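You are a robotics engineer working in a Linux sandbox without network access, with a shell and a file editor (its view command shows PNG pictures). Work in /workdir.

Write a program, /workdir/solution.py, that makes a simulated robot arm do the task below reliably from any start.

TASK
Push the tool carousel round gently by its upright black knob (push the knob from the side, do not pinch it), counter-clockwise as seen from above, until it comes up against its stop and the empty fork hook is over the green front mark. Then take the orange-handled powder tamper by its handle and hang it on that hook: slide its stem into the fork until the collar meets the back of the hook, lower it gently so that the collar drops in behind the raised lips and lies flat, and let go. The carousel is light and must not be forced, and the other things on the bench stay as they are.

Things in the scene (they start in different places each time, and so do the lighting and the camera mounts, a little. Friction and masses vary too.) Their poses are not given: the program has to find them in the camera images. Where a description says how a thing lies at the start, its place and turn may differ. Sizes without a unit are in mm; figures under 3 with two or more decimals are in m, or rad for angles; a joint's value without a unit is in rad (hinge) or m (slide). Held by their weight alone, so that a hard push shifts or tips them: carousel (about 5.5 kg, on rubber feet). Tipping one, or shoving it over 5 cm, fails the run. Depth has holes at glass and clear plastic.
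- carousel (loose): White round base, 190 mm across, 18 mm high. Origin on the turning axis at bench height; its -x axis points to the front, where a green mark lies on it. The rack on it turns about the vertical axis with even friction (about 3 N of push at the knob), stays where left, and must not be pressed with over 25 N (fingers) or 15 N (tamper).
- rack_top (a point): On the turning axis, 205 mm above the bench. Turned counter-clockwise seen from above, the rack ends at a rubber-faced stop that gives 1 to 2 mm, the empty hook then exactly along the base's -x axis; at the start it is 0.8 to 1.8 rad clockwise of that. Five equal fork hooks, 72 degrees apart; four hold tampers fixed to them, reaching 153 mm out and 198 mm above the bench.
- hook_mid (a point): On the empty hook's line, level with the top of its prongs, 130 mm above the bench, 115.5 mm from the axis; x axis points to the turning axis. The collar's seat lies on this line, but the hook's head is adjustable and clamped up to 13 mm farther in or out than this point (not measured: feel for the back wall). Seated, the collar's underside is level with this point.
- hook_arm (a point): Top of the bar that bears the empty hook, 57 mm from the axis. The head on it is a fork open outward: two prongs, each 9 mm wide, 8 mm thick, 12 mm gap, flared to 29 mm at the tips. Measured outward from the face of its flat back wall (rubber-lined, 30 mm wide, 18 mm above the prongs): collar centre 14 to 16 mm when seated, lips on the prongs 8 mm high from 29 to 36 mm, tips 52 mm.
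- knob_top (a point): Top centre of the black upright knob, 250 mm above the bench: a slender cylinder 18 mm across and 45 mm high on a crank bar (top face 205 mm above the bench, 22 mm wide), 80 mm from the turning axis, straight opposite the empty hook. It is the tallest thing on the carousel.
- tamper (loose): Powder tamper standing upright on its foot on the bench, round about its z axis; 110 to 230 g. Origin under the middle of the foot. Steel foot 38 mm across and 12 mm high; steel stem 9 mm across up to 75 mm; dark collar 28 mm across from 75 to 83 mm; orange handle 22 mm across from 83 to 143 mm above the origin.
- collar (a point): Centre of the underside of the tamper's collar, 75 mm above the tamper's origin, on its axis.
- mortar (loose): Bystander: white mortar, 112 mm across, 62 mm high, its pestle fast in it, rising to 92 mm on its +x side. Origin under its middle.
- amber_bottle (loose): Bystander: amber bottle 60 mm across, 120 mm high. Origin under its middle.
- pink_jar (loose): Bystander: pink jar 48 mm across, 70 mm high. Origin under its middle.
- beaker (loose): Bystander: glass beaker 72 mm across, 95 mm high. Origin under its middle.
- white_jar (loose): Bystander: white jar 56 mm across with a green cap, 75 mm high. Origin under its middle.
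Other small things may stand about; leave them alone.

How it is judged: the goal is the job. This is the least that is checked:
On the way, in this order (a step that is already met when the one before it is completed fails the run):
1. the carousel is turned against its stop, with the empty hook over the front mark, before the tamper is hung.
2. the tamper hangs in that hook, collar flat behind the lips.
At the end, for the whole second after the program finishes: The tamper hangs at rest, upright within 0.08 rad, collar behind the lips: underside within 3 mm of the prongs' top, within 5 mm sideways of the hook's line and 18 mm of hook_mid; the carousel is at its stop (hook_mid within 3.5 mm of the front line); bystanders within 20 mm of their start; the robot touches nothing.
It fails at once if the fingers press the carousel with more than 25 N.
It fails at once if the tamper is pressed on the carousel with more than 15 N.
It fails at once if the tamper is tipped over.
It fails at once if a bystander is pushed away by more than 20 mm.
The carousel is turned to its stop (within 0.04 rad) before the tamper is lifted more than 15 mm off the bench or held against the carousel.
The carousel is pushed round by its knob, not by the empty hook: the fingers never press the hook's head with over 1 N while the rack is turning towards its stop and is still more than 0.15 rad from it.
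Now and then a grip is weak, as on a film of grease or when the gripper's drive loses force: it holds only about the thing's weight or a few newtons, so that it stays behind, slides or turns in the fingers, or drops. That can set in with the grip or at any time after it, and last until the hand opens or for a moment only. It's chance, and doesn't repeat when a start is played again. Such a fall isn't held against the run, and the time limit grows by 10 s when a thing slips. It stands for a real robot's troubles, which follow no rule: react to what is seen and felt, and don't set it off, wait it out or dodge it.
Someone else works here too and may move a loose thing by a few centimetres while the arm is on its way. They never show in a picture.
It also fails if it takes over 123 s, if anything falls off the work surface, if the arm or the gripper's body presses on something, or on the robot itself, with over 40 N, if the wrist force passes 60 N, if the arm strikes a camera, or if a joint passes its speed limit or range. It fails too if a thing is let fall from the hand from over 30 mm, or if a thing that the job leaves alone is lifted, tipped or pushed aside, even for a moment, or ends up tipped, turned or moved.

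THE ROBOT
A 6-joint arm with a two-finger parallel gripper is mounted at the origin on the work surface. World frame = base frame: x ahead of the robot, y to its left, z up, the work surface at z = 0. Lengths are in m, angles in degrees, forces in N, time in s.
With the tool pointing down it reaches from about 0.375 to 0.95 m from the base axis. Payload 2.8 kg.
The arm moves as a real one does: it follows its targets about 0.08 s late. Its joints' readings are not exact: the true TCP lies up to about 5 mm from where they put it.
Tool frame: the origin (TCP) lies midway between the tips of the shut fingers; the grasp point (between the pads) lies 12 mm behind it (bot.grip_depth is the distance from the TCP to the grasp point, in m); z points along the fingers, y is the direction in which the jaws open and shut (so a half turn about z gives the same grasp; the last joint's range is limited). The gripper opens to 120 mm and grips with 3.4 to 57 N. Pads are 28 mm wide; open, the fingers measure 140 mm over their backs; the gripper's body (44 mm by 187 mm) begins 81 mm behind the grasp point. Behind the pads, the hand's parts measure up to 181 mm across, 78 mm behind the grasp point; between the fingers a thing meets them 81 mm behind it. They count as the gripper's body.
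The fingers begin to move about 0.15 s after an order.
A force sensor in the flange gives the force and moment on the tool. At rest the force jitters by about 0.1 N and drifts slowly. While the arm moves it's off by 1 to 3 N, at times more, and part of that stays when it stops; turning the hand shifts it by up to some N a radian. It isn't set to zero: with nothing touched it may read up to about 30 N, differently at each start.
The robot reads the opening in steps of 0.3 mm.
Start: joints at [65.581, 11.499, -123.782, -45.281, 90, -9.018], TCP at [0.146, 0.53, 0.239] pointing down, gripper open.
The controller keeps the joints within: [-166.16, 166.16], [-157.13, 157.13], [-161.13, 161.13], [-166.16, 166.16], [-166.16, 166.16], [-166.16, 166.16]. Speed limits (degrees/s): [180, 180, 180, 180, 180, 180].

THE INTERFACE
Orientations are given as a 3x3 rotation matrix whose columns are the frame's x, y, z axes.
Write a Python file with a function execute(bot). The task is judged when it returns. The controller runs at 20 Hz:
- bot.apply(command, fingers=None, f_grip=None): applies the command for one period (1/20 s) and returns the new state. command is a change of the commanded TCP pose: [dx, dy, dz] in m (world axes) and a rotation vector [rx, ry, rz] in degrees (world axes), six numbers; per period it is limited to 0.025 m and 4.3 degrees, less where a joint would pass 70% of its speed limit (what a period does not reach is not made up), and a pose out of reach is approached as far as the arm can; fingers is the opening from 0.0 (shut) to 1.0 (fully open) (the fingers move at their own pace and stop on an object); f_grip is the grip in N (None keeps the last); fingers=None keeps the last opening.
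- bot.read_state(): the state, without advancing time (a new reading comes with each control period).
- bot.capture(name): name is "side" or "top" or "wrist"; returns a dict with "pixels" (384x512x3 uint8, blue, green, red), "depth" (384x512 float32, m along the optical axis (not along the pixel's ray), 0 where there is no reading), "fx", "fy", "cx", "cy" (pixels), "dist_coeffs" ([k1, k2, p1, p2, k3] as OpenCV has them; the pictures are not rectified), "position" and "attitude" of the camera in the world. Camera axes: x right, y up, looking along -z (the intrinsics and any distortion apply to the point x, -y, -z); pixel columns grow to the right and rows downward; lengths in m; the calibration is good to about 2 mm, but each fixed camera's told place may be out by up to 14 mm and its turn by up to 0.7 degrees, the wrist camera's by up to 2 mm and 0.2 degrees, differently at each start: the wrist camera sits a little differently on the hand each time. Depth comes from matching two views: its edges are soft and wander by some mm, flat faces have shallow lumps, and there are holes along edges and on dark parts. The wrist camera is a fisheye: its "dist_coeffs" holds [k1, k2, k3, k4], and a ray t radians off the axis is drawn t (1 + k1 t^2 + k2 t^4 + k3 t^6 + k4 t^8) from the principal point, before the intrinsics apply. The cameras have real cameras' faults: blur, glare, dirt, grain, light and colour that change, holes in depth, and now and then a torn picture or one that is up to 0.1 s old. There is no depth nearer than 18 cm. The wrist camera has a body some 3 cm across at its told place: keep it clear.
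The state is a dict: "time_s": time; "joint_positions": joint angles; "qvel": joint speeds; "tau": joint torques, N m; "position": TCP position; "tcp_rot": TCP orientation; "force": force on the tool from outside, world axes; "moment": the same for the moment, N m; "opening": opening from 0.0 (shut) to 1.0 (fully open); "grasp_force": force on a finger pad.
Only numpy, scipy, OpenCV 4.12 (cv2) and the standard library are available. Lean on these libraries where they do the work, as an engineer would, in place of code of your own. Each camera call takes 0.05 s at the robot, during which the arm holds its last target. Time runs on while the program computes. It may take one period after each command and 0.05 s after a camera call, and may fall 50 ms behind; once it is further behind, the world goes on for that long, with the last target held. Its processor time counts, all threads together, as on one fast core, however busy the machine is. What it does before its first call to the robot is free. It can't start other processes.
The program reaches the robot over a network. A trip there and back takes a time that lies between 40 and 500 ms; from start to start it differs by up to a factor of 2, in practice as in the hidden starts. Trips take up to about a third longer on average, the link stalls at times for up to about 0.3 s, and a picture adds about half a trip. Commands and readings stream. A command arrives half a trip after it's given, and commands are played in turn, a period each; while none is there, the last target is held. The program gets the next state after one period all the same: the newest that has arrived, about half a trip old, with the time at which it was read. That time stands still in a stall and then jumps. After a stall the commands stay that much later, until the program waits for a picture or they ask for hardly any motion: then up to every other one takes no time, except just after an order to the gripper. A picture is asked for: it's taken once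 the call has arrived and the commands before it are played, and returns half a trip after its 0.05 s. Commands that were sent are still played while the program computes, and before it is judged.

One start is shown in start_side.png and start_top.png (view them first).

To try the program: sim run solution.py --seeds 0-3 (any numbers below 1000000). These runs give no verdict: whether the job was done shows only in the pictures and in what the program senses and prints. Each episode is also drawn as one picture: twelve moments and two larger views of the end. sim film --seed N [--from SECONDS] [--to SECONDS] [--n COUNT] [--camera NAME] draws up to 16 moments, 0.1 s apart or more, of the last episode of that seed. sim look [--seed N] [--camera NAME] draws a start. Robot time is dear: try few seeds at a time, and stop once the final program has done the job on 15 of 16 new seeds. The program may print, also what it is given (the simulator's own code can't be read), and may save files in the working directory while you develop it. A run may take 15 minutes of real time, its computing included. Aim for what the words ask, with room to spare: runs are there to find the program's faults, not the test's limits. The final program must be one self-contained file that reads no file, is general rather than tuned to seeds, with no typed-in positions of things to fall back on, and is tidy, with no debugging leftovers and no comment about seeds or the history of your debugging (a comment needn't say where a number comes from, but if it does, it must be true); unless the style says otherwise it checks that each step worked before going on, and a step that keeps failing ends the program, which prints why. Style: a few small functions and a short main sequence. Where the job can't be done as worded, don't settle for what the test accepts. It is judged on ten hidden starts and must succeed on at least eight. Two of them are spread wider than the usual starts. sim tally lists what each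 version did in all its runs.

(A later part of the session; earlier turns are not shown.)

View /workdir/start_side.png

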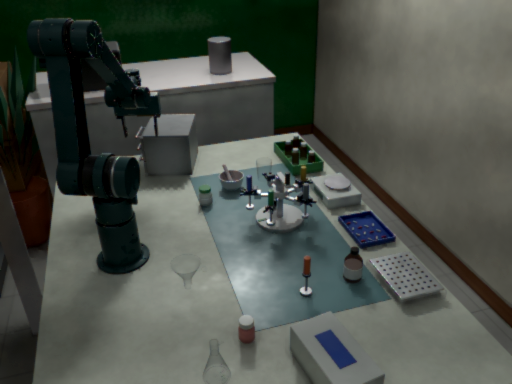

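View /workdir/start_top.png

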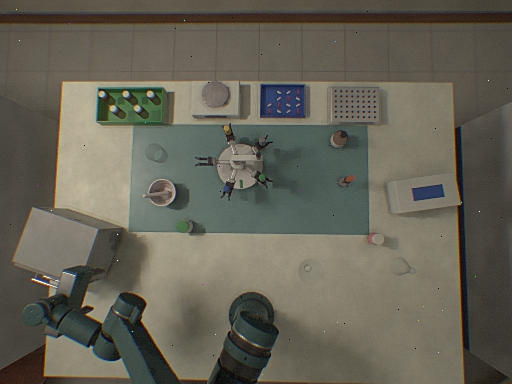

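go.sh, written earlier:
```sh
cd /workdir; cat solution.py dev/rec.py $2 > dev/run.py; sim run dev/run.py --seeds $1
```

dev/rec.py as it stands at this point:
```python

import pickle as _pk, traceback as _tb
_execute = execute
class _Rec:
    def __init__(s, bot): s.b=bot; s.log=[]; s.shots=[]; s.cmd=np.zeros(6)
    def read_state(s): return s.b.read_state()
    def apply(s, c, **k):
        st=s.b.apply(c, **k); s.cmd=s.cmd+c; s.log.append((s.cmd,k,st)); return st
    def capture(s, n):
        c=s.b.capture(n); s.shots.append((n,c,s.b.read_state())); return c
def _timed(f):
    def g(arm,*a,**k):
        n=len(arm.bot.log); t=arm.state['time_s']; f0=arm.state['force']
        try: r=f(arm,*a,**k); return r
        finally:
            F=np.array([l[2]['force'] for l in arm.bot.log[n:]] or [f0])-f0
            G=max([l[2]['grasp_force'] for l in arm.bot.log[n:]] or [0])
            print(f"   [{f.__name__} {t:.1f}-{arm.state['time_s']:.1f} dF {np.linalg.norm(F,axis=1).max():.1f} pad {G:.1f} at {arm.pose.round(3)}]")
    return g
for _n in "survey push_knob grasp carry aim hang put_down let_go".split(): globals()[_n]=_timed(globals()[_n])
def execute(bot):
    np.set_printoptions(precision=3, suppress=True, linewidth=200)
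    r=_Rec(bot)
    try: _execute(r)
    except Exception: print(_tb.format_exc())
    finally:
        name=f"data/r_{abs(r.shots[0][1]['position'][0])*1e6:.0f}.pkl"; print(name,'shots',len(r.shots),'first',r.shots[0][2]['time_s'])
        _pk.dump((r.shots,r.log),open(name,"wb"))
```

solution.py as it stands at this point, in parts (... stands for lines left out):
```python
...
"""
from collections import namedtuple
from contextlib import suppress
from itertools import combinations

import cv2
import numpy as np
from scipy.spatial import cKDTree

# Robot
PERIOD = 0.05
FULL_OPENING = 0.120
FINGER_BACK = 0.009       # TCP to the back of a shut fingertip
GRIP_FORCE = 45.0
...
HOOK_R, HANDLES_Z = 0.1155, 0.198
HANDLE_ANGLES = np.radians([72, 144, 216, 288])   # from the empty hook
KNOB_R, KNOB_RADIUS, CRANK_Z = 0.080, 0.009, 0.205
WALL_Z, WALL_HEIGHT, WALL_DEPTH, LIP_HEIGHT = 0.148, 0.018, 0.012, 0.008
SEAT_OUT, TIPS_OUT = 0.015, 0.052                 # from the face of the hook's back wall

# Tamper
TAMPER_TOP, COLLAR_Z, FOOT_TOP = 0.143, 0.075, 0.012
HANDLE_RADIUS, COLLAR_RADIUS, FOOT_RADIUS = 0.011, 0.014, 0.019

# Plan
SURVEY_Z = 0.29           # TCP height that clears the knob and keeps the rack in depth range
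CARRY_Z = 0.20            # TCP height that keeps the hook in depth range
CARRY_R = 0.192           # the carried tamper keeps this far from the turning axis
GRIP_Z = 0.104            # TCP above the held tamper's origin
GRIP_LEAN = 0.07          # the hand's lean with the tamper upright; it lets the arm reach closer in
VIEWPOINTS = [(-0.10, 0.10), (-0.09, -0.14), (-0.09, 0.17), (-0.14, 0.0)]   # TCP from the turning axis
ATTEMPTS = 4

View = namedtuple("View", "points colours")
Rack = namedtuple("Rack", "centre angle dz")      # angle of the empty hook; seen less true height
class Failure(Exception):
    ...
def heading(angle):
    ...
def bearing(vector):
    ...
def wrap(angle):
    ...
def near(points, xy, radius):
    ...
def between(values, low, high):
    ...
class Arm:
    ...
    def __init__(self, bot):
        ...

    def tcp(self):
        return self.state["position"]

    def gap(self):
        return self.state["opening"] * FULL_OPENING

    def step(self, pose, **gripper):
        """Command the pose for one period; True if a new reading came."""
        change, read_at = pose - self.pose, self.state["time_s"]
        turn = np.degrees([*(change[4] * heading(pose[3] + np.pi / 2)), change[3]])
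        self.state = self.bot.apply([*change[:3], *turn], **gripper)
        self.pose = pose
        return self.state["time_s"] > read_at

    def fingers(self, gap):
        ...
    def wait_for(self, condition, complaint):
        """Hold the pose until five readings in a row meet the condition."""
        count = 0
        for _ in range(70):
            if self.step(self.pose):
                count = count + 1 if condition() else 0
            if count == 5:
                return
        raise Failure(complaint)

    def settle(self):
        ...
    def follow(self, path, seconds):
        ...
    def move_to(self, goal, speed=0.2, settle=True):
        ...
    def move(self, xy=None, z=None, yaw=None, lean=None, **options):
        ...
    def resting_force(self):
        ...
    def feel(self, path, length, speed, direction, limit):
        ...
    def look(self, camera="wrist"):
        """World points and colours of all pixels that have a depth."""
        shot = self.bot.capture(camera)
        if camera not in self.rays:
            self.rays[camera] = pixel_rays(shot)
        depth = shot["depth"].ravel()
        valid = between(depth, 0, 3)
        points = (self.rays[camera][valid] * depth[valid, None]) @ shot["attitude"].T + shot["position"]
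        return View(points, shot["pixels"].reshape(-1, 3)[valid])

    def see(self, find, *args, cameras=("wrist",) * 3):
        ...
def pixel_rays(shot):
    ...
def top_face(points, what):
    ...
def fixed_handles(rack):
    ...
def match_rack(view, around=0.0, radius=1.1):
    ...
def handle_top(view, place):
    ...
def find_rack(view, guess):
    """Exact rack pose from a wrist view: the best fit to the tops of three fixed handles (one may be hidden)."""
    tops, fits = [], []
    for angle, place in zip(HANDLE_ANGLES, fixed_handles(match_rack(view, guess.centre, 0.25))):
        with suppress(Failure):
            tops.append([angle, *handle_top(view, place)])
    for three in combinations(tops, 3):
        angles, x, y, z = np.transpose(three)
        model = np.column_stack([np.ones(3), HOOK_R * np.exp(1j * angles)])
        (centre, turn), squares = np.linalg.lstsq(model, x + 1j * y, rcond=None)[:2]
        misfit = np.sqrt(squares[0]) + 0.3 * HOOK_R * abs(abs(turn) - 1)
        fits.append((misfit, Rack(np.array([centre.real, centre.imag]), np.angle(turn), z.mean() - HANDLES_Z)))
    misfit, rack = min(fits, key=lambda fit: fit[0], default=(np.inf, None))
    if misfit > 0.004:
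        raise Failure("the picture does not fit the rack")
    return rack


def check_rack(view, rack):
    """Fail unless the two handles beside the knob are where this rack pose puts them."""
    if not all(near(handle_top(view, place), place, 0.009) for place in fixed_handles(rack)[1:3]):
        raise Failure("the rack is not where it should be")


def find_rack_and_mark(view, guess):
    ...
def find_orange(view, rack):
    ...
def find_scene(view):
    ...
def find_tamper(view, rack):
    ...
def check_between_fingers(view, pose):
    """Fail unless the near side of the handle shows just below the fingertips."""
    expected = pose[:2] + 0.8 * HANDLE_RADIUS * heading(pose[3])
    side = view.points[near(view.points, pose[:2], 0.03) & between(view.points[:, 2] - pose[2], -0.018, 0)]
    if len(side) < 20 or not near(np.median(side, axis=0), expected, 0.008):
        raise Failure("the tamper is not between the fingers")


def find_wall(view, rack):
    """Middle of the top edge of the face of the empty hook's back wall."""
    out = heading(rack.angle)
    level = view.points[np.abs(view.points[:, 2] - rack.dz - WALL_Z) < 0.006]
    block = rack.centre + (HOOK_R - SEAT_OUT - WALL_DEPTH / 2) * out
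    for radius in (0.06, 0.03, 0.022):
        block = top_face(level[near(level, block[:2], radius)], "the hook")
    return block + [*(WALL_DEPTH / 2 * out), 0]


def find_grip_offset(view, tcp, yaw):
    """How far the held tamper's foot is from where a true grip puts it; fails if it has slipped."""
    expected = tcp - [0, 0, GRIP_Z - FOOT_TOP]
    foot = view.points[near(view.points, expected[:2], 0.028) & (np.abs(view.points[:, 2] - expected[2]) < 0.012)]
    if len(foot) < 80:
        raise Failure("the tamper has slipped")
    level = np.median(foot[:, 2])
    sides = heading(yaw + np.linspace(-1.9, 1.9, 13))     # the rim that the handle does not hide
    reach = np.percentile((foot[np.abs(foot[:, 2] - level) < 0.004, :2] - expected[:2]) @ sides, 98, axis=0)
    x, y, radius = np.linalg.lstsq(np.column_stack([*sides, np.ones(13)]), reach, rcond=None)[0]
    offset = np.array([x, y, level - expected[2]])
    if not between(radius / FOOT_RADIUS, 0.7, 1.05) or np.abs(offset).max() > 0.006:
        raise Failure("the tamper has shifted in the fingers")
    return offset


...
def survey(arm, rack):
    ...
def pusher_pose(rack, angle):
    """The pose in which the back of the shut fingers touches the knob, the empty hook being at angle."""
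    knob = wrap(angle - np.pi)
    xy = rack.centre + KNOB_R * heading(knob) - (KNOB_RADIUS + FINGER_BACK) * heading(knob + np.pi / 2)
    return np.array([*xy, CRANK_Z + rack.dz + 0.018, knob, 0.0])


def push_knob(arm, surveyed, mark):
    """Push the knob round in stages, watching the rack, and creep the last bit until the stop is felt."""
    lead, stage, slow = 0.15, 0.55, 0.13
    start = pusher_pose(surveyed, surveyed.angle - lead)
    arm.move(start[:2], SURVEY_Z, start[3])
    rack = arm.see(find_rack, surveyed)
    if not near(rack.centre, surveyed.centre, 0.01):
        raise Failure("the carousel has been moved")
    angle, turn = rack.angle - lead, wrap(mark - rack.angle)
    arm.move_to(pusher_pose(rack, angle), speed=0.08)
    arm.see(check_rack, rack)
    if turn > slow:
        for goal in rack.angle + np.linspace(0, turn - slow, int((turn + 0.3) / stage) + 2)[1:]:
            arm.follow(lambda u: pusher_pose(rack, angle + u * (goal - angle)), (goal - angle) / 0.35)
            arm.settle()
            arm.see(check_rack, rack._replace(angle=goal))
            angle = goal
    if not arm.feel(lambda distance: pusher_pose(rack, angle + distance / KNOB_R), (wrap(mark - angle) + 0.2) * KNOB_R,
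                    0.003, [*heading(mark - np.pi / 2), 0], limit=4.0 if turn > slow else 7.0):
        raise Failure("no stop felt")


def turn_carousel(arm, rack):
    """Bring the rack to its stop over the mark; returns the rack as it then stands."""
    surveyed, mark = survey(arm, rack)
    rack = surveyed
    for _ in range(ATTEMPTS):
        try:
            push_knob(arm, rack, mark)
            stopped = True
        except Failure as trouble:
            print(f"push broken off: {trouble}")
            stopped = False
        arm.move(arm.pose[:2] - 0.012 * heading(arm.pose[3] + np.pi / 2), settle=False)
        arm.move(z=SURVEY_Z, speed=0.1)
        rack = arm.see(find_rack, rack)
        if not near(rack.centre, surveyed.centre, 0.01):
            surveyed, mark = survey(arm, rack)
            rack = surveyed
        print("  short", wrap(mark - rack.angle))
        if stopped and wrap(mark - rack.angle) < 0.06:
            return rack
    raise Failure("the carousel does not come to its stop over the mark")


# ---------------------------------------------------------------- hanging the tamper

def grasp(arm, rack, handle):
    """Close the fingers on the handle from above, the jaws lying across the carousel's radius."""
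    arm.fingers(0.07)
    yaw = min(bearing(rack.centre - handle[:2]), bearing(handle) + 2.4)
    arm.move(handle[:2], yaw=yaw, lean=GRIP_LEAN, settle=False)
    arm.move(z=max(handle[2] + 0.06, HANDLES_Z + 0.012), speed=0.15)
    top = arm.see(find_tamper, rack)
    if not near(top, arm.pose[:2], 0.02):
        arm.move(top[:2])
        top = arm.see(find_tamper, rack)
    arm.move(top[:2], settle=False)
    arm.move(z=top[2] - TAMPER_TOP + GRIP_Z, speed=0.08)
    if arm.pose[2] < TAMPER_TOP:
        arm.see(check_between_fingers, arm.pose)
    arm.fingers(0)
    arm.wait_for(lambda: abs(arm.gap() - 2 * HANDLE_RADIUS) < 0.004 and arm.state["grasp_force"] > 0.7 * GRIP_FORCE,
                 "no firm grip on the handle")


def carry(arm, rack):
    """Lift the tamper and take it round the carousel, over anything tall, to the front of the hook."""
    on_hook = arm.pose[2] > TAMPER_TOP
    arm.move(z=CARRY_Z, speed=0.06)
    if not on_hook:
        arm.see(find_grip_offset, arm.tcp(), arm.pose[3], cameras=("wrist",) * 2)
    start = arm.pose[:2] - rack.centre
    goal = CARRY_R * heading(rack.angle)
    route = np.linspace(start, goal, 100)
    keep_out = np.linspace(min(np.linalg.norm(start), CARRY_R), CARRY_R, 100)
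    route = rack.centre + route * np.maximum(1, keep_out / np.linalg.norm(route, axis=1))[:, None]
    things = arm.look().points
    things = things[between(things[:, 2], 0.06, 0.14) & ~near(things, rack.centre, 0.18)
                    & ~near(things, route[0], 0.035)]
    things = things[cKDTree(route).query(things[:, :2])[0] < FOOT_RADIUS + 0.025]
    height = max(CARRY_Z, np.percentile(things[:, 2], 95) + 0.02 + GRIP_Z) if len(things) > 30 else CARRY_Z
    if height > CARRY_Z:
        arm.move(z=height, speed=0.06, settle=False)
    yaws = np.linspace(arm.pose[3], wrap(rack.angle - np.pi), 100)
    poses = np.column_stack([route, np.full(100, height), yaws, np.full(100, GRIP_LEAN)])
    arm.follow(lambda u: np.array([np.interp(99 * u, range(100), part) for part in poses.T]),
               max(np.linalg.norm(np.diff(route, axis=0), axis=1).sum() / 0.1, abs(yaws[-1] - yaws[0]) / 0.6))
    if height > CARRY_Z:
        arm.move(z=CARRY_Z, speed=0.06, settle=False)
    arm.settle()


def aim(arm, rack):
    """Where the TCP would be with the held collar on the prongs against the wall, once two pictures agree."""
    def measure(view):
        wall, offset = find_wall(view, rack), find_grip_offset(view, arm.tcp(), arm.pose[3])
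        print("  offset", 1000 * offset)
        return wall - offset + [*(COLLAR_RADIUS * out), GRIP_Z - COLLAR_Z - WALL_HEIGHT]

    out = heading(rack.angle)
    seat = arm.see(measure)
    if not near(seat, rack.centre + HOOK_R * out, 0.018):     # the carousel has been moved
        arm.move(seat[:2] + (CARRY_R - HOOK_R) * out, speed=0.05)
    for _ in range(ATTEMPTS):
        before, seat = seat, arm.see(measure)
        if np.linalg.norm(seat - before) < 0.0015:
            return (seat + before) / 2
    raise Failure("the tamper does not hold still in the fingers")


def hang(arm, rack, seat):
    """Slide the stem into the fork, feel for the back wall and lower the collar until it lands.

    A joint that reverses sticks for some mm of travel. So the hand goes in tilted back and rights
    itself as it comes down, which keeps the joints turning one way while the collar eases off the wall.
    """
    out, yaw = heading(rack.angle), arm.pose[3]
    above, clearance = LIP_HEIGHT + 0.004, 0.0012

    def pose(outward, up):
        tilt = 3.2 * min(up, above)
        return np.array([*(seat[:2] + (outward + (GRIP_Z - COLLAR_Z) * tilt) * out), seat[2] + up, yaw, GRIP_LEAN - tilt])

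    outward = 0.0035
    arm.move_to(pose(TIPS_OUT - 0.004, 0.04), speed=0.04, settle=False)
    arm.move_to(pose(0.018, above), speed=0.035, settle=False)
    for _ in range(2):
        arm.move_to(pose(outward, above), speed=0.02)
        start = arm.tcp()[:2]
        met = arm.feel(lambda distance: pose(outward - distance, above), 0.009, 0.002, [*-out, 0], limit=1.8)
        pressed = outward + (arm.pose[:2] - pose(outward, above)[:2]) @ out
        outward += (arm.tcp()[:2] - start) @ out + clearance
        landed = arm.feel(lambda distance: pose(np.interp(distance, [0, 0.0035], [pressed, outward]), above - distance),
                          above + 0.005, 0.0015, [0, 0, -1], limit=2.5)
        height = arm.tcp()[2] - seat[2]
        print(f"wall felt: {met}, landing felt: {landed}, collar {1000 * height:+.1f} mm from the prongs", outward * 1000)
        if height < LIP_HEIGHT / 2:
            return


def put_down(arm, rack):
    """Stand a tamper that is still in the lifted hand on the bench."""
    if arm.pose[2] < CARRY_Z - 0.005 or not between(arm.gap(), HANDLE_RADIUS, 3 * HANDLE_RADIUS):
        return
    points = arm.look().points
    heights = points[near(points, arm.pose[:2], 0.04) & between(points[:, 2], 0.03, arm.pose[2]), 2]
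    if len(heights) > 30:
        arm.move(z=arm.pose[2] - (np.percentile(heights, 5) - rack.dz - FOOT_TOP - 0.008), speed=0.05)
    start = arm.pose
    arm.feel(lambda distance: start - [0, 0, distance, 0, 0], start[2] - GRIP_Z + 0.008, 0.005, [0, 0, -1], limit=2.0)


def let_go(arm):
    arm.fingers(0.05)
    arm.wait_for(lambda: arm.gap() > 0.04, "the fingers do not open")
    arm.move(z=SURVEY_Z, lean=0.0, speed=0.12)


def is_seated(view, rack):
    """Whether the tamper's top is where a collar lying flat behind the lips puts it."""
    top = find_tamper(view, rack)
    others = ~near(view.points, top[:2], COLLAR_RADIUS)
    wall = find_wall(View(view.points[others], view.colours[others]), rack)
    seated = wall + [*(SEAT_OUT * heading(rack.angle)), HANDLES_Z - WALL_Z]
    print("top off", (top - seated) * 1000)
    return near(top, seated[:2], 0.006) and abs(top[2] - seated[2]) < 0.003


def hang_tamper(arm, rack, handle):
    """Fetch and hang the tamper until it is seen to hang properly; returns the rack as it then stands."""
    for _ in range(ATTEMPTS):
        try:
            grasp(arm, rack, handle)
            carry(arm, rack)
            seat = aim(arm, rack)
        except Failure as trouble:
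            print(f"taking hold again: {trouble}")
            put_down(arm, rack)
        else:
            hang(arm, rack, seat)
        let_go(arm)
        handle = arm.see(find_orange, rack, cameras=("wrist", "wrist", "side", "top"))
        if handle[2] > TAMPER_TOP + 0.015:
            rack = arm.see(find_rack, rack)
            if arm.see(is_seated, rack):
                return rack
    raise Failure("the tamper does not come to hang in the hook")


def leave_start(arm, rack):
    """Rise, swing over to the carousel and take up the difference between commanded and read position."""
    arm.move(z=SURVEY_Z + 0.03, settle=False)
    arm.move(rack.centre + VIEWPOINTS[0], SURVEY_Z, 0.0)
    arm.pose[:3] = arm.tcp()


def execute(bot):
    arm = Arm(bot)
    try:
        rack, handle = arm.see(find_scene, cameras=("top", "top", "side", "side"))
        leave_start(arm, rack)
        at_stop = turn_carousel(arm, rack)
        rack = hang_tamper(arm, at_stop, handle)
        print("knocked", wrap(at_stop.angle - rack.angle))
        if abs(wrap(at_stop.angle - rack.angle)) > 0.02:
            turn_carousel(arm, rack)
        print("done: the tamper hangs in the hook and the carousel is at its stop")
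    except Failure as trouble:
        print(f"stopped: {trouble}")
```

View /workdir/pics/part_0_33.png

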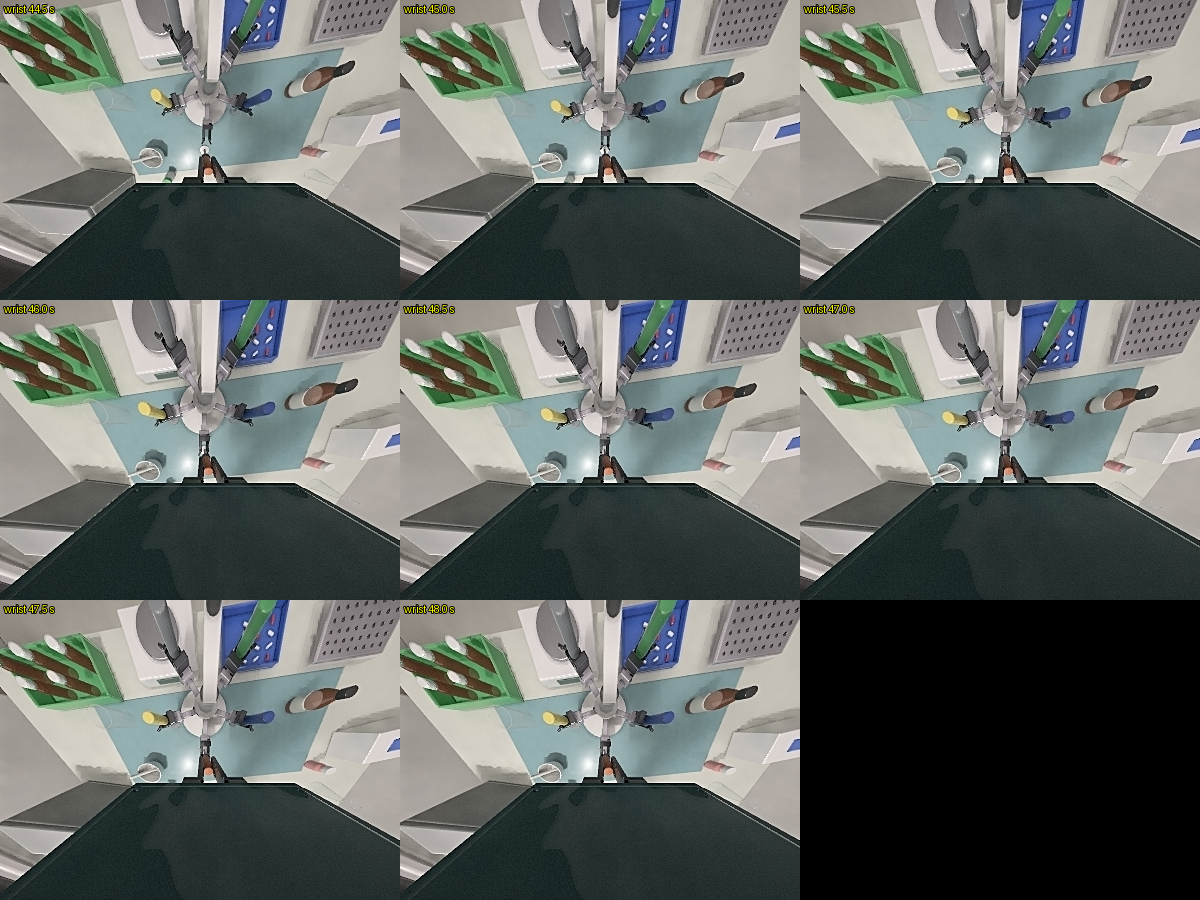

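```bash
cd /workdir; python3 - <<'E'
s=open('solution.py').read()
def sub(a,b,new):
    global s
    i=s.index(a);j=s.index(b,i+1) if b else len(s)
    s=s[:i]+new+s[j:]
def rep(a,b):
    global s
    assert a in s,a
    s=s.replace(a,b)
rep('''def find_wall(view, rack):
    """Middle of the top edge of the face of the empty hook's back wall."""''','''def find_wall(view, rack, tamper):
    """Middle of the top edge of the face of the hook's back wall, leaving out the points of the tamper."""''')
rep("WALL_Z) < 0.006]\n","WALL_Z) < 0.006]\n    level = level[~near(level, tamper[:2], COLLAR_RADIUS + 0.002)]\n")
sub("    arm.move(z=max(handle[2]","    arm.move(top[:2], settle=False)",'''    arm.move(z=max(handle[2] + 0.06, HANDLES_Z + 0.012), speed=0.15)
    top = arm.see(find_tamper, rack)
    arm.move(top[:2], top[2] + 0.015, speed=0.08)
    top = arm.see(find_tamper, rack)
''')
sub("def aim(","def put_down",'''def aim(arm, rack):
    """The hook's wall and the tamper's offset in the fingers, once two pictures agree on them."""
    def measure(view):
        return np.array([find_wall(view, rack, arm.tcp()), find_grip_offset(view, arm.tcp(), arm.pose[3])])

    out = heading(rack.angle)
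    seen = arm.see(measure)
    if not near(seen[0], rack.centre + (HOOK_R - SEAT_OUT) * out, 0.018):     # the carousel has been moved
        arm.move(seen[0, :2] + (CARRY_R - HOOK_R + SEAT_OUT) * out, speed=0.05)
    for _ in range(ATTEMPTS):
        before, seen = seen, arm.see(measure)
        if np.abs(seen - before).max() < 0.0015:
            return (seen + before) / 2
    raise Failure("the tamper does not hold still in the fingers")


def insert(arm, rack, wall, offset):
    """Slide the stem into the fork, feel for the back wall and lower the collar; True if it lands on the prongs.

    A joint that reverses sticks for some mm of travel. So the hand goes in tilted back and rights
    itself as it comes down, which keeps the joints turning one way while the collar eases off the wall.
    """
    out, yaw = heading(rack.angle), arm.pose[3]
    seat = wall - offset + [*(COLLAR_RADIUS * out), GRIP_Z - COLLAR_Z - WALL_HEIGHT]
    high, low, standoff, clearance = 0.04, LIP_HEIGHT + 0.004, 0.010, 0.0012

    def pose(outward, up):
        """The pose that has the collar so far from the wall and above the prongs."""
        tilt = 3.2 * min(up, low)
        xy = seat[:2] + (outward + (GRIP_Z - COLLAR_Z) * tilt) * out
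        return np.array([*xy, seat[2] + up, yaw, GRIP_LEAN - tilt])

    for outward, up in ((TIPS_OUT - 0.004, high), (0.018, high), (0.018, low)):
        arm.move_to(pose(outward, up), speed=0.035, settle=False)
    arm.move_to(pose(standoff, low))
    again = arm.see(find_wall, rack, arm.tcp())
    print("  wall again", 1000 * (again - wall), "offset", 1000 * offset)
    if not near(again, wall[:2], 0.005):
        print("the hook has been moved")
        return False
    start, commanded = arm.tcp()[:2], arm.pose[:2]
    if not arm.feel(lambda distance: pose(standoff - distance, low), standoff + 0.005, 0.0025, [*-out, 0], limit=1.8):
        print("no back wall felt")
        return False
    pressed = standoff + (arm.pose[:2] - commanded) @ out
    eased = standoff + (arm.tcp()[:2] - start) @ out + clearance
    arm.feel(lambda distance: pose(np.interp(distance, [0, 0.0035], [pressed, eased]), low - distance),
             low + 0.004, 0.0015, [0, 0, -1], limit=2.5)
    height = arm.tcp()[2] - seat[2]
    print(f"collar lowered to {1000 * height:+.1f} mm from the prongs", eased * 1000)
    return height < LIP_HEIGHT / 2


def hang(arm, rack):
    """Seat the collar in the hook, drawing back to aim again whenever that goes wrong."""
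    for _ in range(ATTEMPTS):
        wall, offset = aim(arm, rack)
        front = arm.pose
        try:
            if insert(arm, rack, wall, offset):
                return
        except Failure as trouble:
            print(trouble)
        arm.move(z=front[2], speed=0.03, settle=False)
        arm.move_to(front, speed=0.05)
    raise Failure("the collar does not seat")


''')
# insert raises instead of returning False
rep('''        print("the hook has been moved")
        return False
''','''        raise Failure("the hook has been moved")
''')
rep('''        print("no back wall felt")
        return False
''','''        raise Failure("no back wall felt")
''')
rep('''    return height < LIP_HEIGHT / 2
''','''    if height > LIP_HEIGHT / 2:
        raise Failure("the collar lands too high")
''')
rep("lower the collar; True if it lands on the prongs.","lower the collar onto the prongs.")
rep('''            if insert(arm, rack, wall, offset):
                return
        except Failure as trouble:
            print(trouble)
''','''            return insert(arm, rack, wall, offset)
        except Failure as trouble:
            print(f"drawing back: {trouble}")
''')
rep('''    others = ~near(view.points, top[:2], COLLAR_RADIUS)
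    wall = find_wall(View(view.points[others], view.colours[others]), rack)
    seated = wall +''','''    seated = find_wall(view, rack, top) +''')
rep("            seat = aim(arm, rack)\n","            hang(arm, rack)\n")
rep('''        else:
            hang(arm, rack, seat)
''','')
open('solution.py','w').write(s)
E
sed -i 's/carry aim hang/carry insert/' dev/rec.py
bash dev/go.sh 33,38-42,114,144 2>&1 | grep -v drawn | cut -c1-220
```

```text
seed 33: ran (78.24 s, 0.38 s of it while the program computed)
  peaks (forces smoothed over 0.04 s; joint_speed as a share of its limit): {'wrist_N': 11.61, 'joint_speed': 0.52}; upsets: ['carousel was moved 18 mm at 47.8 s']
  printed:
       [survey 4.5-5.7 dF 1.1 pad 0.0 at [0.572 0.152 0.29  0.    0.   ]]
       [push_knob 5.7-25.3 dF 10.9 pad 4.5 at [ 0.756  0.029  0.22  -0.032  0.   ]]
      short 0.018901315532934948
       [grasp 27.4-36.7 dF 3.3 pad 45.0 at [ 0.583 -0.24   0.101  1.236  0.07 ]]
       [carry 36.7-44.1 dF 3.9 pad 45.0 at [ 0.489  0.082  0.2   -0.14   0.07 ]]
      wall again [18.502  2.146  0.001] offset [0.18  0.461 0.816]
       [insert 44.1-48.7 dF 5.3 pad 45.0 at [ 0.55   0.068  0.168 -0.14   0.032]]
    drawing back: the hook has been moved
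      wall again [0.571 0.632 0.085] offset [-0.121  0.37   0.866]
    collar lowered to +0.3 mm from the prongs -0.36686971098761634
       [insert 52.2-72.4 dF 7.2 pad 45.0 at [ 0.579  0.069  0.155 -0.14   0.072]]
       [let_go 72.4-75.1 dF 5.2 pad 45.0 at [ 0.579  0.069  0.29  -0.14   0.   ]]
    top off [ 0.073 -1.506 -0.198]
    knocked -0.013301760156528175
    done: the tamper hangs in the hook and the carousel is at its stop
    data/r_392219.pkl shots 22 first 0.325
seed 38: ran (89.78 s, 0.17 s of it while the program computed)
  peaks (forces smoothed over 0.04 s; joint_speed as a share of its limit): {'wrist_N': 11.65, 'joint_speed': 0.51}; upsets: ['carousel was moved 34 mm at 7.2 s']
  printed:
       [survey 4.5-5.7 dF 1.1 pad 0.0 at [0.533 0.109 0.29  0.    0.   ]]
       [push_knob 5.7-8.2 dF 3.7 pad 0.0 at [ 0.651 -0.077  0.29  -0.958  0.   ]]
    push broken off: the carousel has been moved
       [survey 10.3-12.8 dF 2.3 pad 0.0 at [0.528 0.063 0.29  0.    0.   ]]
      short 0.8711796932382487
       [push_knob 12.8-30.3 dF 9.5 pad 4.0 at [ 0.71  -0.046  0.222  0.102  0.   ]]
      short -0.00994987181642415
       [grasp 32.2-44.5 dF 3.8 pad 45.0 at [ 0.542 -0.3    0.102  1.277  0.07 ]]
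    taking hold again: no firm grip on the handle
       [put_down 44.5-44.5 dF 0.0 pad 0.0 at [ 0.542 -0.3    0.102  1.277  0.07 ]]
       [let_go 44.5-47.7 dF 3.0 pad 7.6 at [ 0.542 -0.3    0.29   1.277  0.   ]]
       [grasp 47.7-56.4 dF 2.9 pad 45.0 at [ 0.543 -0.301  0.102  1.253  0.07 ]]
       [carry 56.4-63.3 dF 2.9 pad 45.0 at [ 0.437 -0.05   0.2    0.069  0.07 ]]
      wall again [ 0.307  0.075 -0.29 ] offset [-0.243  0.669  0.535]
    collar lowered to -0.5 mm from the prongs 0.13098543642560953
       [insert 63.3-83.8 dF 7.0 pad 45.0 at [ 0.502 -0.046  0.156  0.069  0.076]]
       [let_go 83.8-86.5 dF 6.3 pad 45.0 at [ 0.502 -0.046  0.29   0.069  0.   ]]
    top off [ 1.154 -1.294 -0.059]
    knocked 0.015300592660258072
    done: the tamper hangs in the hook and the carousel is at its stop
    data/r_372505.pkl shots 26 first 0.4
seed 39: ran (66.75 s, 0.18 s of it while the program computed)
  peaks (forces smoothed over 0.04 s; joint_speed as a share of its limit): {'wrist_N': 10.81, 'joint_speed': 0.38}
  printed:
       [survey 4.8-5.9 dF 1.4 pad 0.0 at [0.547 0.211 0.29  0.    0.   ]]
       [push_knob 5.9-24.0 dF 9.4 pad 4.3 at [ 0.715  0.098  0.221 -0.033  0.   ]]
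      short 0.012305860394639545
       [grasp 25.9-35.2 dF 3.1 pad 44.9 at [ 0.411 -0.217  0.102  1.009  0.07 ]]
       [carry 35.2-42.4 dF 2.6 pad 44.9 at [ 0.448  0.142  0.2   -0.106  0.07 ]]
      wall again [1.011 0.262 0.31 ] offset [-0.356  0.117  0.865]
    collar lowered to +0.9 mm from the prongs 0.08346419268826845
       [insert 42.4-61.5 dF 6.7 pad 44.9 at [ 0.532  0.13   0.155 -0.106  0.071]]
       [let_go 61.5-64.0 dF 4.1 pad 44.9 at [ 0.532  0.13   0.29  -0.106  0.   ]]
    top off [ 1.311 -0.271 -0.331]
    knocked 0.00029258975079482497
    done: the tamper hangs in the hook and the carousel is at its stop
    data/r_377003.pkl shots 21 first 0.3083
seed 40: ran (71.33 s, 0.2 s of it while the program computed)
  peaks (forces smoothed over 0.04 s; joint_speed as a share of its limit): {'wrist_N': 12.02, 'joint_speed': 0.38}
  printed:
       [survey 4.7-5.9 dF 1.3 pad 0.0 at [0.563 0.068 0.29  0.    0.   ]]
       [push_knob 5.9-24.4 dF 11.2 pad 4.2 at [ 0.753 -0.053  0.22  -0.155  0.   ]]
      short -0.0014141953481541236
       [grasp 26.5-37.1 dF 3.2 pad 45.0 at [ 0.441 -0.377  0.1    0.968  0.07 ]]
       [carry 37.1-45.2 dF 2.9 pad 45.0 at [ 0.491  0.024  0.2   -0.225  0.07 ]]
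      wall again [ 0.716 -0.39  -0.058] offset [0.351 0.694 1.277]
    collar lowered to +0.8 mm from the prongs -0.9484080636211788
       [insert 45.2-65.7 dF 6.4 pad 45.0 at [ 0.575  0.003  0.154 -0.225  0.071]]
       [let_go 65.7-68.3 dF 4.6 pad 45.0 at [ 0.575  0.003  0.29  -0.225  0.   ]]
    top off [ 0.745 -0.207  0.277]
    knocked 0.004444934679602053
    done: the tamper hangs in the hook and the carousel is at its stop
    data/r_373787.pkl shots 19 first 0.25
seed 41: ran (70.19 s, 0.23 s of it while the program computed)
  peaks (forces smoothed over 0.04 s; joint_speed as a share of its limit): {'wrist_N': 8.21, 'joint_speed': 0.38}; upsets: ['carousel was moved 15 mm at 6.6 s']
  printed:
       [survey 4.1-5.3 dF 0.9 pad 0.0 at [0.483 0.139 0.29  0.    0.   ]]
       [push_knob 5.3-7.7 dF 3.2 pad 0.0 at [ 0.626 -0.042  0.29  -0.947  0.   ]]
    push broken off: the carousel has been moved
       [survey 9.5-11.8 dF 2.4 pad 0.0 at [0.498 0.116 0.29  0.    0.   ]]
      short 0.9306316505963785
       [push_knob 11.8-28.3 dF 7.4 pad 3.8 at [0.679 0.015 0.222 0.204 0.   ]]
      short -0.023013975565040923
       [grasp 30.3-39.2 dF 3.8 pad 45.0 at [ 0.467 -0.236  0.103  1.037  0.07 ]]
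       [carry 39.2-45.1 dF 3.1 pad 45.0 at [ 0.409 -0.012  0.2    0.159  0.07 ]]
      wall again [ 0.956  0.641 -0.114] offset [ 0.276  0.938 -0.133]
    collar lowered to -0.1 mm from the prongs 0.09067336428682433
       [insert 45.1-64.8 dF 5.7 pad 45.0 at [ 0.481 -0.003  0.157  0.159  0.074]]
       [let_go 64.8-67.5 dF 4.2 pad 45.0 at [ 0.481 -0.003  0.29   0.159  0.   ]]
    top off [ 1.288 -1.711 -0.16 ]
    knocked 0.007952962852151746
    done: the tamper hangs in the hook and the carousel is at its stop
    data/r_357836.pkl shots 22 first 0.2917
seed 42: ran (128.2 s, 0.24 s of it while the program computed)
  peaks (forces smoothed over 0.04 s; joint_speed as a share of its limit): {'wrist_N': 14.45, 'joint_speed': 0.41}
  printed:
       [survey 4.3-7.8 dF 2.2 pad 0.0 at [ 0.577 -0.119  0.29   0.     0.   ]]
       [push_knob 7.8-28.6 dF 8.3 pad 3.3 at [0.752 0.011 0.221 0.142 0.   ]]
      short -0.03774474246038473
       [grasp 30.5-39.5 dF 3.2 pad 47.7 at [ 0.443 -0.273  0.102  0.922  0.07 ]]
       [carry 39.5-41.7 dF 2.8 pad 45.0 at [ 0.443 -0.273  0.2    0.922  0.07 ]]
    taking hold again: the tamper has slipped
       [put_down 41.7-48.3 dF 5.9 pad 45.0 at [ 0.443 -0.273  0.113  0.922  0.07 ]]
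       [let_go 48.3-51.3 dF 10.3 pad 45.2 at [ 0.443 -0.273  0.29   0.922  0.   ]]
       [grasp 51.3-58.8 dF 2.9 pad 45.0 at [ 0.444 -0.274  0.102  0.913  0.07 ]]
       [carry 58.8-65.2 dF 3.2 pad 45.0 at [0.48  0.002 0.2   0.096 0.07 ]]
      wall again [ 0.121  0.773 -0.254] offset [0.318 0.533 1.484]
       [insert 65.2-77.3 dF 1.6 pad 45.0 at [0.572 0.01  0.168 0.096 0.032]]
    drawing back: no back wall felt
    taking hold again: the tamper has shifted in the fingers
       [put_down 80.7-88.3 dF 5.8 pad 45.0 at [0.48  0.002 0.102 0.096 0.07 ]]
       [let_go 88.3-91.2 dF 10.7 pad 45.0 at [0.48  0.002 0.29  0.096 0.   ]]
       [grasp 91.2-99.1 dF 2.3 pad 45.0 at [0.474 0.001 0.102 0.095 0.07 ]]
       [carry 99.1-103.2 dF 2.6 pad 45.0 at [0.48  0.002 0.2   0.096 0.07 ]]
      wall again [ 0.304  0.83  -0.395] offset [-0.467  1.061  0.434]
    collar lowered to -0.2 mm from the prongs -0.31773426362170937
       [insert 103.2-123.1 dF 5.7 pad 45.0 at [0.569 0.008 0.156 0.096 0.074]]
       [let_go 123.1-125.5 dF 5.5 pad 45.0 at [0.569 0.008 0.29  0.096 0.   ]]
    top off [ 0.772 -0.524 -0.311]
    knocked 0.0039382672689840525
    done: the tamper hangs in the hook and the carousel is at its stop
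    data/r_373460.pkl shots 41 first 0.2417
seed 114: ran (64.78 s, 0.28 s of it while the program computed)
  peaks (forces smoothed over 0.04 s; joint_speed as a share of its limit): {'wrist_N': 9.44, 'joint_speed': 0.37}
  printed:
       [survey 4.6-6.0 dF 0.8 pad 0.0 at [ 0.399 -0.033  0.29   0.     0.   ]]
       [push_knob 6.0-23.7 dF 8.7 pad 3.5 at [ 0.595 -0.129  0.22   0.13   0.   ]]
      short -0.022914868042526848
       [grasp 25.6-34.7 dF 3.4 pad 45.0 at [ 0.379 -0.229  0.101  0.695  0.07 ]]
       [carry 34.7-39.7 dF 4.6 pad 45.0 at [ 0.323 -0.138  0.2    0.095  0.07 ]]
      wall again [ 0.058  0.613 -0.565] offset [-1.088  0.898 -3.332]
    collar lowered to -0.8 mm from the prongs 0.687097800172192
       [insert 39.7-59.4 dF 8.4 pad 45.1 at [ 0.403 -0.133  0.159  0.095  0.075]]
       [let_go 59.4-61.9 dF 8.6 pad 45.1 at [ 0.403 -0.133  0.29   0.095  0.   ]]
    top off [ 1.248 -1.628 -0.179]
    knocked -0.0023930078529894594
    done: the tamper hangs in the hook and the carousel is at its stop
    data/r_391618.pkl shots 19 first 0.3583
seed 144: ran (85.12 s, 0.17 s of it while the program computed)
  peaks (forces smoothed over 0.04 s; joint_speed as a share of its limit): {'wrist_N': 8.7, 'joint_speed': 0.46}; upsets: ['carousel was moved 30 mm at 12.2 s']
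  printed:
       [survey 4.4-7.9 dF 2.4 pad 0.0 at [ 0.605 -0.154  0.29   0.     0.   ]]
       [push_knob 7.9-13.1 dF 4.5 pad 0.0 at [ 0.655 -0.089  0.218 -1.865  0.   ]]
    push broken off: the rack is not where it should be
       [survey 16.2-21.8 dF 4.8 pad 0.0 at [ 0.621 -0.18   0.29   0.     0.   ]]
      short 1.4641047032210759
       [push_knob 21.8-42.6 dF 9.9 pad 3.9 at [ 0.789 -0.072  0.218 -0.152  0.   ]]
      short -0.037244570714098035
       [grasp 44.6-53.5 dF 5.3 pad 45.0 at [ 0.567 -0.365  0.098  1.102  0.07 ]]
       [carry 53.5-60.9 dF 4.1 pad 45.0 at [ 0.527  0.001  0.2   -0.215  0.07 ]]
      wall again [ 0.092  0.261 -0.12 ] offset [ 0.669 -0.309  1.591]
    collar lowered to +0.1 mm from the prongs -0.25005575296989707
       [insert 60.9-80.0 dF 6.6 pad 45.0 at [ 0.591 -0.015  0.153 -0.215  0.072]]
       [let_go 80.0-82.5 dF 7.2 pad 45.0 at [ 0.591 -0.015  0.29  -0.215  0.   ]]
    top off [ 0.484 -0.734 -0.303]
    knocked -0.004963758877152724
    done: the tamper hangs in the hook and the carousel is at its stop
    data/r_394367.pkl shots 28 first 0.2667
8 run
```

```bash
cd /workdir; python3 - <<'E'
s=open('solution.py').read()
def sub(a,b,new):
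    global s
    i=s.index(a);j=s.index(b,i+1) if b else len(s)
    s=s[:i]+new+s[j:]
def rep(a,b):
    global s
    assert a in s,a
    s=s.replace(a,b)
rep("CARRY_Z = 0.20 ","HOVER_Z = 0.21            # TCP height that clears the hanging handles\nCARRY_Z = 0.20 ")
rep("for _ in range(70):","for _ in range(60):")
rep("""        if camera not in self.rays:""","""        self.state = self.bot.read_state()
        if camera not in self.rays:""")
sub("    tops, fits = [], []","def check_rack",'''    tops, fits = [], []
    for angle, place in zip(HANDLE_ANGLES, fixed_handles(match_rack(view, guess.centre, 0.25))):
        with suppress(Failure):
            tops.append([angle, *handle_top(view, place)])
    for three in combinations(tops, 3):
        angles, x, y, z = np.transpose(three)
        model = np.column_stack([np.ones(3), HOOK_R * np.exp(1j * angles)])
        (centre, turn), squares = np.linalg.lstsq(model, x + 1j * y, rcond=None)[:2]
        misfit = np.sqrt(squares[0]) + 0.3 * HOOK_R * abs(abs(turn) - 1)
        fits.append([misfit, centre.real, centre.imag, turn.real, turn.imag, z.mean()])
    best = min((fit[0] for fit in fits), default=np.inf)
    if best > 0.004:
        raise Failure("the picture does not fit the rack")
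    mean = np.mean([fit for fit in fits if fit[0] < best + 0.001], axis=0)
    return Rack(mean[1:3], bearing(mean[3:5]), mean[5] - HANDLES_Z)


''')
rep("the best fit to the tops of three fixed handles (one may be hidden)","fits to the fixed handles' tops, three at a time as one may be hidden")
sub("def find_grip_offset","    foot = view",'''def find_grip_offset(view, arm):
    """How far the held tamper's foot is from where a true grip puts it; fails if it has slipped."""
    if not arm.grips_firmly():
        raise Failure("the grip is weak or lost")
    expected = arm.tcp() - [0, 0, GRIP_Z - FOOT_TOP]
''')
rep("heading(yaw + np.linspace(-1.9","heading(arm.pose[3] + np.linspace(-1.9")
rep("find_grip_offset(view, arm.tcp(), arm.pose[3])","find_grip_offset(view, arm)")
rep("find_grip_offset, arm.tcp(), arm.pose[3],","find_grip_offset, arm,")
rep("    def step(self",'''    def grips_firmly(self):
        return abs(self.gap() - 2 * HANDLE_RADIUS) < 0.004 and self.state["grasp_force"] > 0.7 * GRIP_FORCE

    def step(self''')
sub("    arm.wait_for(lambda: abs(arm.gap()","\n\ndef carry",'''    arm.wait_for(arm.grips_firmly, "no firm grip on the handle")
''')
rep("max(handle[2] + 0.06, HANDLES_Z + 0.012)","max(handle[2] + 0.06, HOVER_Z)")
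sub("def push_knob","# ---------------------------------------------------------------- hanging",'''def push_knob(arm, rack, turn):
    """Push the knob round by about turn, checking that the rack follows, and creep on until the stop is felt."""
    lead, first_stage, slow = 0.15, 0.4, 0.13
    hover = pusher_pose(rack, rack.angle - lead)
    arm.move(hover[:2], SURVEY_Z, hover[3])
    rack = arm.see(find_rack, rack)
    angle, mark = rack.angle - lead, rack.angle + turn
    if not near(pusher_pose(rack, angle), hover[:2], 0.006):
        arm.move(pusher_pose(rack, angle)[:2])
    arm.move_to(pusher_pose(rack, angle), speed=0.08)
    arm.see(check_rack, rack, cameras=("wrist",) * 2)
    for goal in (min(rack.angle + first_stage, mark - slow), mark - slow):
        if goal > max(angle, rack.angle):
            arm.follow(lambda u: pusher_pose(rack, angle + u * (goal - angle)), (goal - angle) / 0.38)
            arm.settle()
            arm.see(check_rack, rack._replace(angle=goal))
            angle = goal
    limit = 4.0 if angle > rack.angle else 7.0    # a finger not yet on the knob will also meet its friction
    if not arm.feel(lambda distance: pusher_pose(rack, angle + distance / KNOB_R), (mark + 0.2 - angle) * KNOB_R,
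                    0.003, [*heading(mark - np.pi / 2), 0], limit):
        raise Failure("no stop felt")


def turn_carousel(arm, rack):
    """Bring the rack to its stop over the mark; returns the rack as it then stands."""
    rack, mark = survey(arm, rack)
    for _ in range(ATTEMPTS):
        try:
            push_knob(arm, rack, wrap(mark - rack.angle))
            stopped = True
        except Failure as trouble:
            print(f"push broken off: {trouble}")
            stopped = False
        arm.move(arm.pose[:2] - 0.012 * heading(arm.pose[3] + np.pi / 2), settle=False)
        arm.move(z=SURVEY_Z, speed=0.1)
        before, rack = rack, arm.see(find_rack, rack)
        if stopped and abs(wrap(mark - rack.angle)) < 0.07:
            print(f"carousel at its stop, {wrap(rack.angle - mark):+.3f} rad from the mark as seen")
            return rack
        if abs(wrap(rack.angle - before.angle)) > 0.03:       # the base may have been turned too
            rack, mark = survey(arm, rack)
    raise Failure("the carousel does not come to its stop over the mark")


''')
sub("def carry(","def aim(",'''def route_to_hook(start, rack):
    """Points on the way to the front of the hook: a straight line, bent outward round the carousel."""
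    route = np.linspace(start - rack.centre, CARRY_R * heading(rack.angle), 100)
    radii = np.linalg.norm(route, axis=1)
    keep_out = np.linspace(min(radii[0], CARRY_R), CARRY_R, len(route))
    return rack.centre + route * np.maximum(1, keep_out / radii)[:, None]


def clear_height(view, route, rack):
    """The TCP height at which the tamper's foot passes over whatever stands on the route."""
    things = view.points[between(view.points[:, 2], 0.06, 0.14)]
    things = things[~near(things, rack.centre, 0.18) & ~near(things, route[0], 0.035)]
    things = things[cKDTree(route).query(things[:, :2])[0] < FOOT_RADIUS + 0.025]
    return max(CARRY_Z, np.percentile(things[:, 2], 95) + 0.02 + GRIP_Z) if len(things) > 30 else CARRY_Z


def carry(arm, rack):
    """Lift the tamper and take it to the front of the hook."""
    from_bench = arm.pose[2] < TAMPER_TOP
    arm.move(z=CARRY_Z, speed=0.06)
    route, height = route_to_hook(arm.pose[:2], rack), CARRY_Z
    if from_bench:
        arm.see(find_grip_offset, arm, cameras=("wrist",) * 2)
        height = clear_height(arm.look(), route, rack)
    if height > CARRY_Z:
        arm.move(z=height, speed=0.06, settle=False)
    start, turn = arm.pose, wrap(rack.angle - np.pi) - arm.pose[3]
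    way = interp1d(np.linspace(0, 1, len(route)), route, axis=0)
    arm.follow(lambda u: np.array([*way(u), height, start[3] + u * turn, GRIP_LEAN]),
               max(np.linalg.norm(route[-1] - route[0]) / 0.1, abs(turn) / 0.6))
    if height > CARRY_Z:
        arm.move(z=CARRY_Z, speed=0.06, settle=False)
    arm.settle()


''')
rep("from scipy.spatial","from scipy.interpolate import interp1d\nfrom scipy.spatial")
rep("= 0.04, LIP_HEIGHT + 0.004, 0.010","= 0.032, LIP_HEIGHT + 0.004, 0.010")
sub("    again = arm.see(find_wall",'        raise Failure("the hook has','''    if not near(arm.see(find_wall, rack, arm.tcp()), wall[:2], 0.005):
''')
rep(''' mm from the prongs", eased * 1000)''',''' mm from the prongs as seen")''')
rep("FOOT_TOP - 0.008), speed=0.05)","FOOT_TOP - 0.006), speed=0.07)")
sub("def let_go","def is_seated",'''def let_go(arm):
    """Open the fingers and rise until they are clear of the handle."""
    arm.fingers(0.05)
    arm.wait_for(lambda: arm.gap() > 0.04, "the fingers do not open")
    arm.move(z=HOVER_Z if arm.pose[2] < TAMPER_TOP else SURVEY_Z, lean=0.0, speed=0.12)


''')
rep('''    print("top off", (top - seated) * 1000)\n''','')
rep('''            rack = arm.see(find_rack, rack)
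            if arm.see(is_seated''','''            if not near(arm.pose, handle[:2], 0.03):
                arm.move(handle[:2], SURVEY_Z)
            rack = arm.see(find_rack, rack)
            if arm.see(is_seated''')
sub('        print("knocked"',"            turn_carousel(arm, rack)",'''        if wrap(at_stop.angle - rack.angle) > 0.022:
            print("the rack has been nudged off its stop")
''')
rep("def leave_start","# ---------------------------------------------------------------- the job\n\ndef leave_start")
open('solution.py','w').write(s)
E
cat > dev/inj.py <<'E'

# development only: one injected fault per start, chosen by the start's camera position
_mode={}
_ex2=execute
_carry,_let_go,_insert=carry,let_go,insert
def carry(arm,rack):
    if _mode.get('m')=='drop' and not _mode.get('done'):
        _mode['done']=1; n=[0]; step=arm.step
        def st(pose,**g):
            if abs(pose[2]-CARRY_Z)<1e-6 and np.linalg.norm(pose[:2]-arm.pose[:2])>1e-4: n[0]+=1
            if n[0]==25: g=dict(fingers=0.024/0.12); print('INJECT drop',arm.state['time_s'])
            if n[0]==33: g=dict(fingers=0.)
            return step(pose,**g)
        arm.step=st
        try: return _carry(arm,rack)
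        finally: del arm.step
    return _carry(arm,rack)
def insert(arm,rack,wall,offset):
    out=heading(rack.angle)
    if _mode.get('m')=='outside' and not _mode.get('done'):
        _mode['done']=1; print('INJECT left outside the lips')
        seat=wall-offset+[*(COLLAR_RADIUS*out),GRIP_Z-COLLAR_Z-WALL_HEIGHT]
        arm.move(seat[:2]+.031*out,seat[2]+.02,speed=.03); arm.move(z=seat[2]+.002,speed=.02); return
    _insert(arm,rack,wall,offset)
    if _mode.get('m')=='nudge' and not _mode.get('done'):
        _mode['done']=1; print('INJECT nudge')
        arm.move(arm.pose[:2]-.009*heading(rack.angle+np.pi/2),speed=.004)
def execute(bot):
    x=round(abs(bot.capture('top')['position'][0])*1e6)
    _mode['m']={377003:'drop',373787:'outside',371886:'nudge'}.get(x); print(_mode)
    _ex2(bot)
E
bash dev/go.sh 39,40,30 dev/inj.py 2>&1 | cut -c1-220
```

```text
seed 39: ran (49.61 s, 0.27 s of it while the program computed)
  peaks (forces smoothed over 0.04 s; joint_speed as a share of its limit): {'wrist_N': 9.92, 'joint_speed': 0.38}
  printed:
    {'m': 'drop'}
       [survey 5.3-6.8 dF 1.5 pad 0.0 at [0.543 0.214 0.29  0.    0.   ]]
       [push_knob 6.8-22.4 dF 9.3 pad 3.9 at [ 0.715  0.097  0.221 -0.052  0.   ]]
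    carousel at its stop, -0.012 rad from the mark as seen
       [grasp 24.6-33.6 dF 2.9 pad 44.9 at [ 0.411 -0.217  0.102  1.002  0.07 ]]
    INJECT drop 37.7667
       [carry 33.6-40.7 dF 3.1 pad 45.2 at [ 0.448  0.14   0.2   -0.102  0.07 ]]
    taking hold again: the grip is weak or lost
       [put_down 42.0-42.0 dF 0.0 pad 0.0 at [ 0.448  0.14   0.2   -0.102  0.07 ]]
       [let_go 42.0-44.1 dF 2.7 pad 0.0 at [ 0.448  0.14   0.29  -0.102  0.   ]]
    stopped: cannot see the hook
    data/r_377003.pkl shots 22 first 0.7
seed 40: ran (81.0 s, 0.13 s of it while the program computed)
  peaks (forces smoothed over 0.04 s; joint_speed as a share of its limit): {'wrist_N': 19.21, 'joint_speed': 0.5}
  printed:
    {'m': 'outside'}
       [survey 5.1-6.7 dF 1.0 pad 0.0 at [0.56  0.068 0.29  0.    0.   ]]
       [push_knob 6.7-23.3 dF 7.5 pad 3.1 at [ 0.753 -0.055  0.22  -0.191  0.   ]]
    carousel at its stop, +0.002 rad from the mark as seen
       [grasp 25.9-35.3 dF 4.3 pad 45.0 at [ 0.44  -0.378  0.1    0.966  0.07 ]]
       [carry 35.3-43.4 dF 3.5 pad 45.0 at [ 0.491  0.023  0.2   -0.223  0.07 ]]
    INJECT left outside the lips
       [let_go 48.9-51.5 dF 20.5 pad 45.0 at [ 0.544  0.009  0.29  -0.223  0.   ]]
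       [grasp 52.0-57.4 dF 2.5 pad 0.0 at [ 0.645 -0.34   0.21   1.467  0.07 ]]
    taking hold again: the orange thing is too low to be the upright tamper
       [put_down 57.4-57.4 dF 0.0 pad 0.0 at [ 0.645 -0.34   0.21   1.467  0.07 ]]
       [let_go 57.4-59.3 dF 2.7 pad 0.0 at [ 0.645 -0.34   0.29   1.467  0.   ]]
       [grasp 59.8-70.2 dF 4.4 pad 0.0 at [ 0.557  0.008  0.096 -0.09   0.07 ]]
    taking hold again: the tamper is not between the fingers
       [put_down 70.2-70.2 dF 0.0 pad 0.0 at [ 0.557  0.008  0.096 -0.09   0.07 ]]
       [let_go 70.2-72.5 dF 1.5 pad 0.0 at [ 0.557  0.008  0.21  -0.09   0.   ]]
       [grasp 73.0-77.3 dF 3.0 pad 0.0 at [ 0.637 -0.347  0.21   1.445  0.07 ]]
    taking hold again: cannot see the tamper upright
       [put_down 77.3-77.3 dF 0.0 pad 0.0 at [ 0.637 -0.347  0.21   1.445  0.07 ]]
       [let_go 77.3-79.0 dF 3.1 pad 0.0 at [ 0.637 -0.347  0.29   1.445  0.   ]]
    stopped: the tamper does not come to hang in the hook
    data/r_373787.pkl shots 31 first 0.85
seed 30: ran (80.2 s, 0.3 s of it while the program computed)
  peaks (forces smoothed over 0.04 s; joint_speed as a share of its limit): {'wrist_N': 10.45, 'joint_speed': 0.3}
  printed:
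    {'m': 'nudge'}
       [survey 4.9-6.5 dF 1.0 pad 0.0 at [0.535 0.078 0.29  0.    0.   ]]
       [push_knob 6.5-20.6 dF 8.3 pad 3.6 at [ 0.726 -0.027  0.219  0.073  0.   ]]
    carousel at its stop, -0.009 rad from the mark as seen
       [grasp 23.0-31.9 dF 3.0 pad 45.0 at [ 0.396 -0.221  0.101  0.693  0.07 ]]
       [carry 31.9-37.7 dF 2.0 pad 45.0 at [ 0.453 -0.023  0.2    0.043  0.07 ]]
    collar lowered to -0.1 mm from the prongs as seen
       [insert 38.7-57.9 dF 6.9 pad 45.0 at [ 0.539 -0.021  0.154  0.043  0.074]]
    INJECT nudge
       [let_go 60.3-62.9 dF 11.5 pad 45.0 at [ 0.538 -0.012  0.29   0.043  0.   ]]
    the rack has been nudged off its stop
       [survey 64.1-66.1 dF 3.0 pad 0.0 at [0.542 0.085 0.29  0.    0.   ]]
       [push_knob 66.1-76.2 dF 7.6 pad 3.8 at [ 0.726 -0.027  0.219  0.056  0.   ]]
    carousel at its stop, -0.017 rad from the mark as seen
    done: the tamper hangs in the hook and the carousel is at its stop
    data/r_371886.pkl shots 22 first 0.6917
seed 30 drawn, picture: /workdir/pics/film_36_30.png
seed 39 drawn, picture: /workdir/pics/film_36_39.png
seed 40 drawn, picture: /workdir/pics/film_36_40.png
3 run
```

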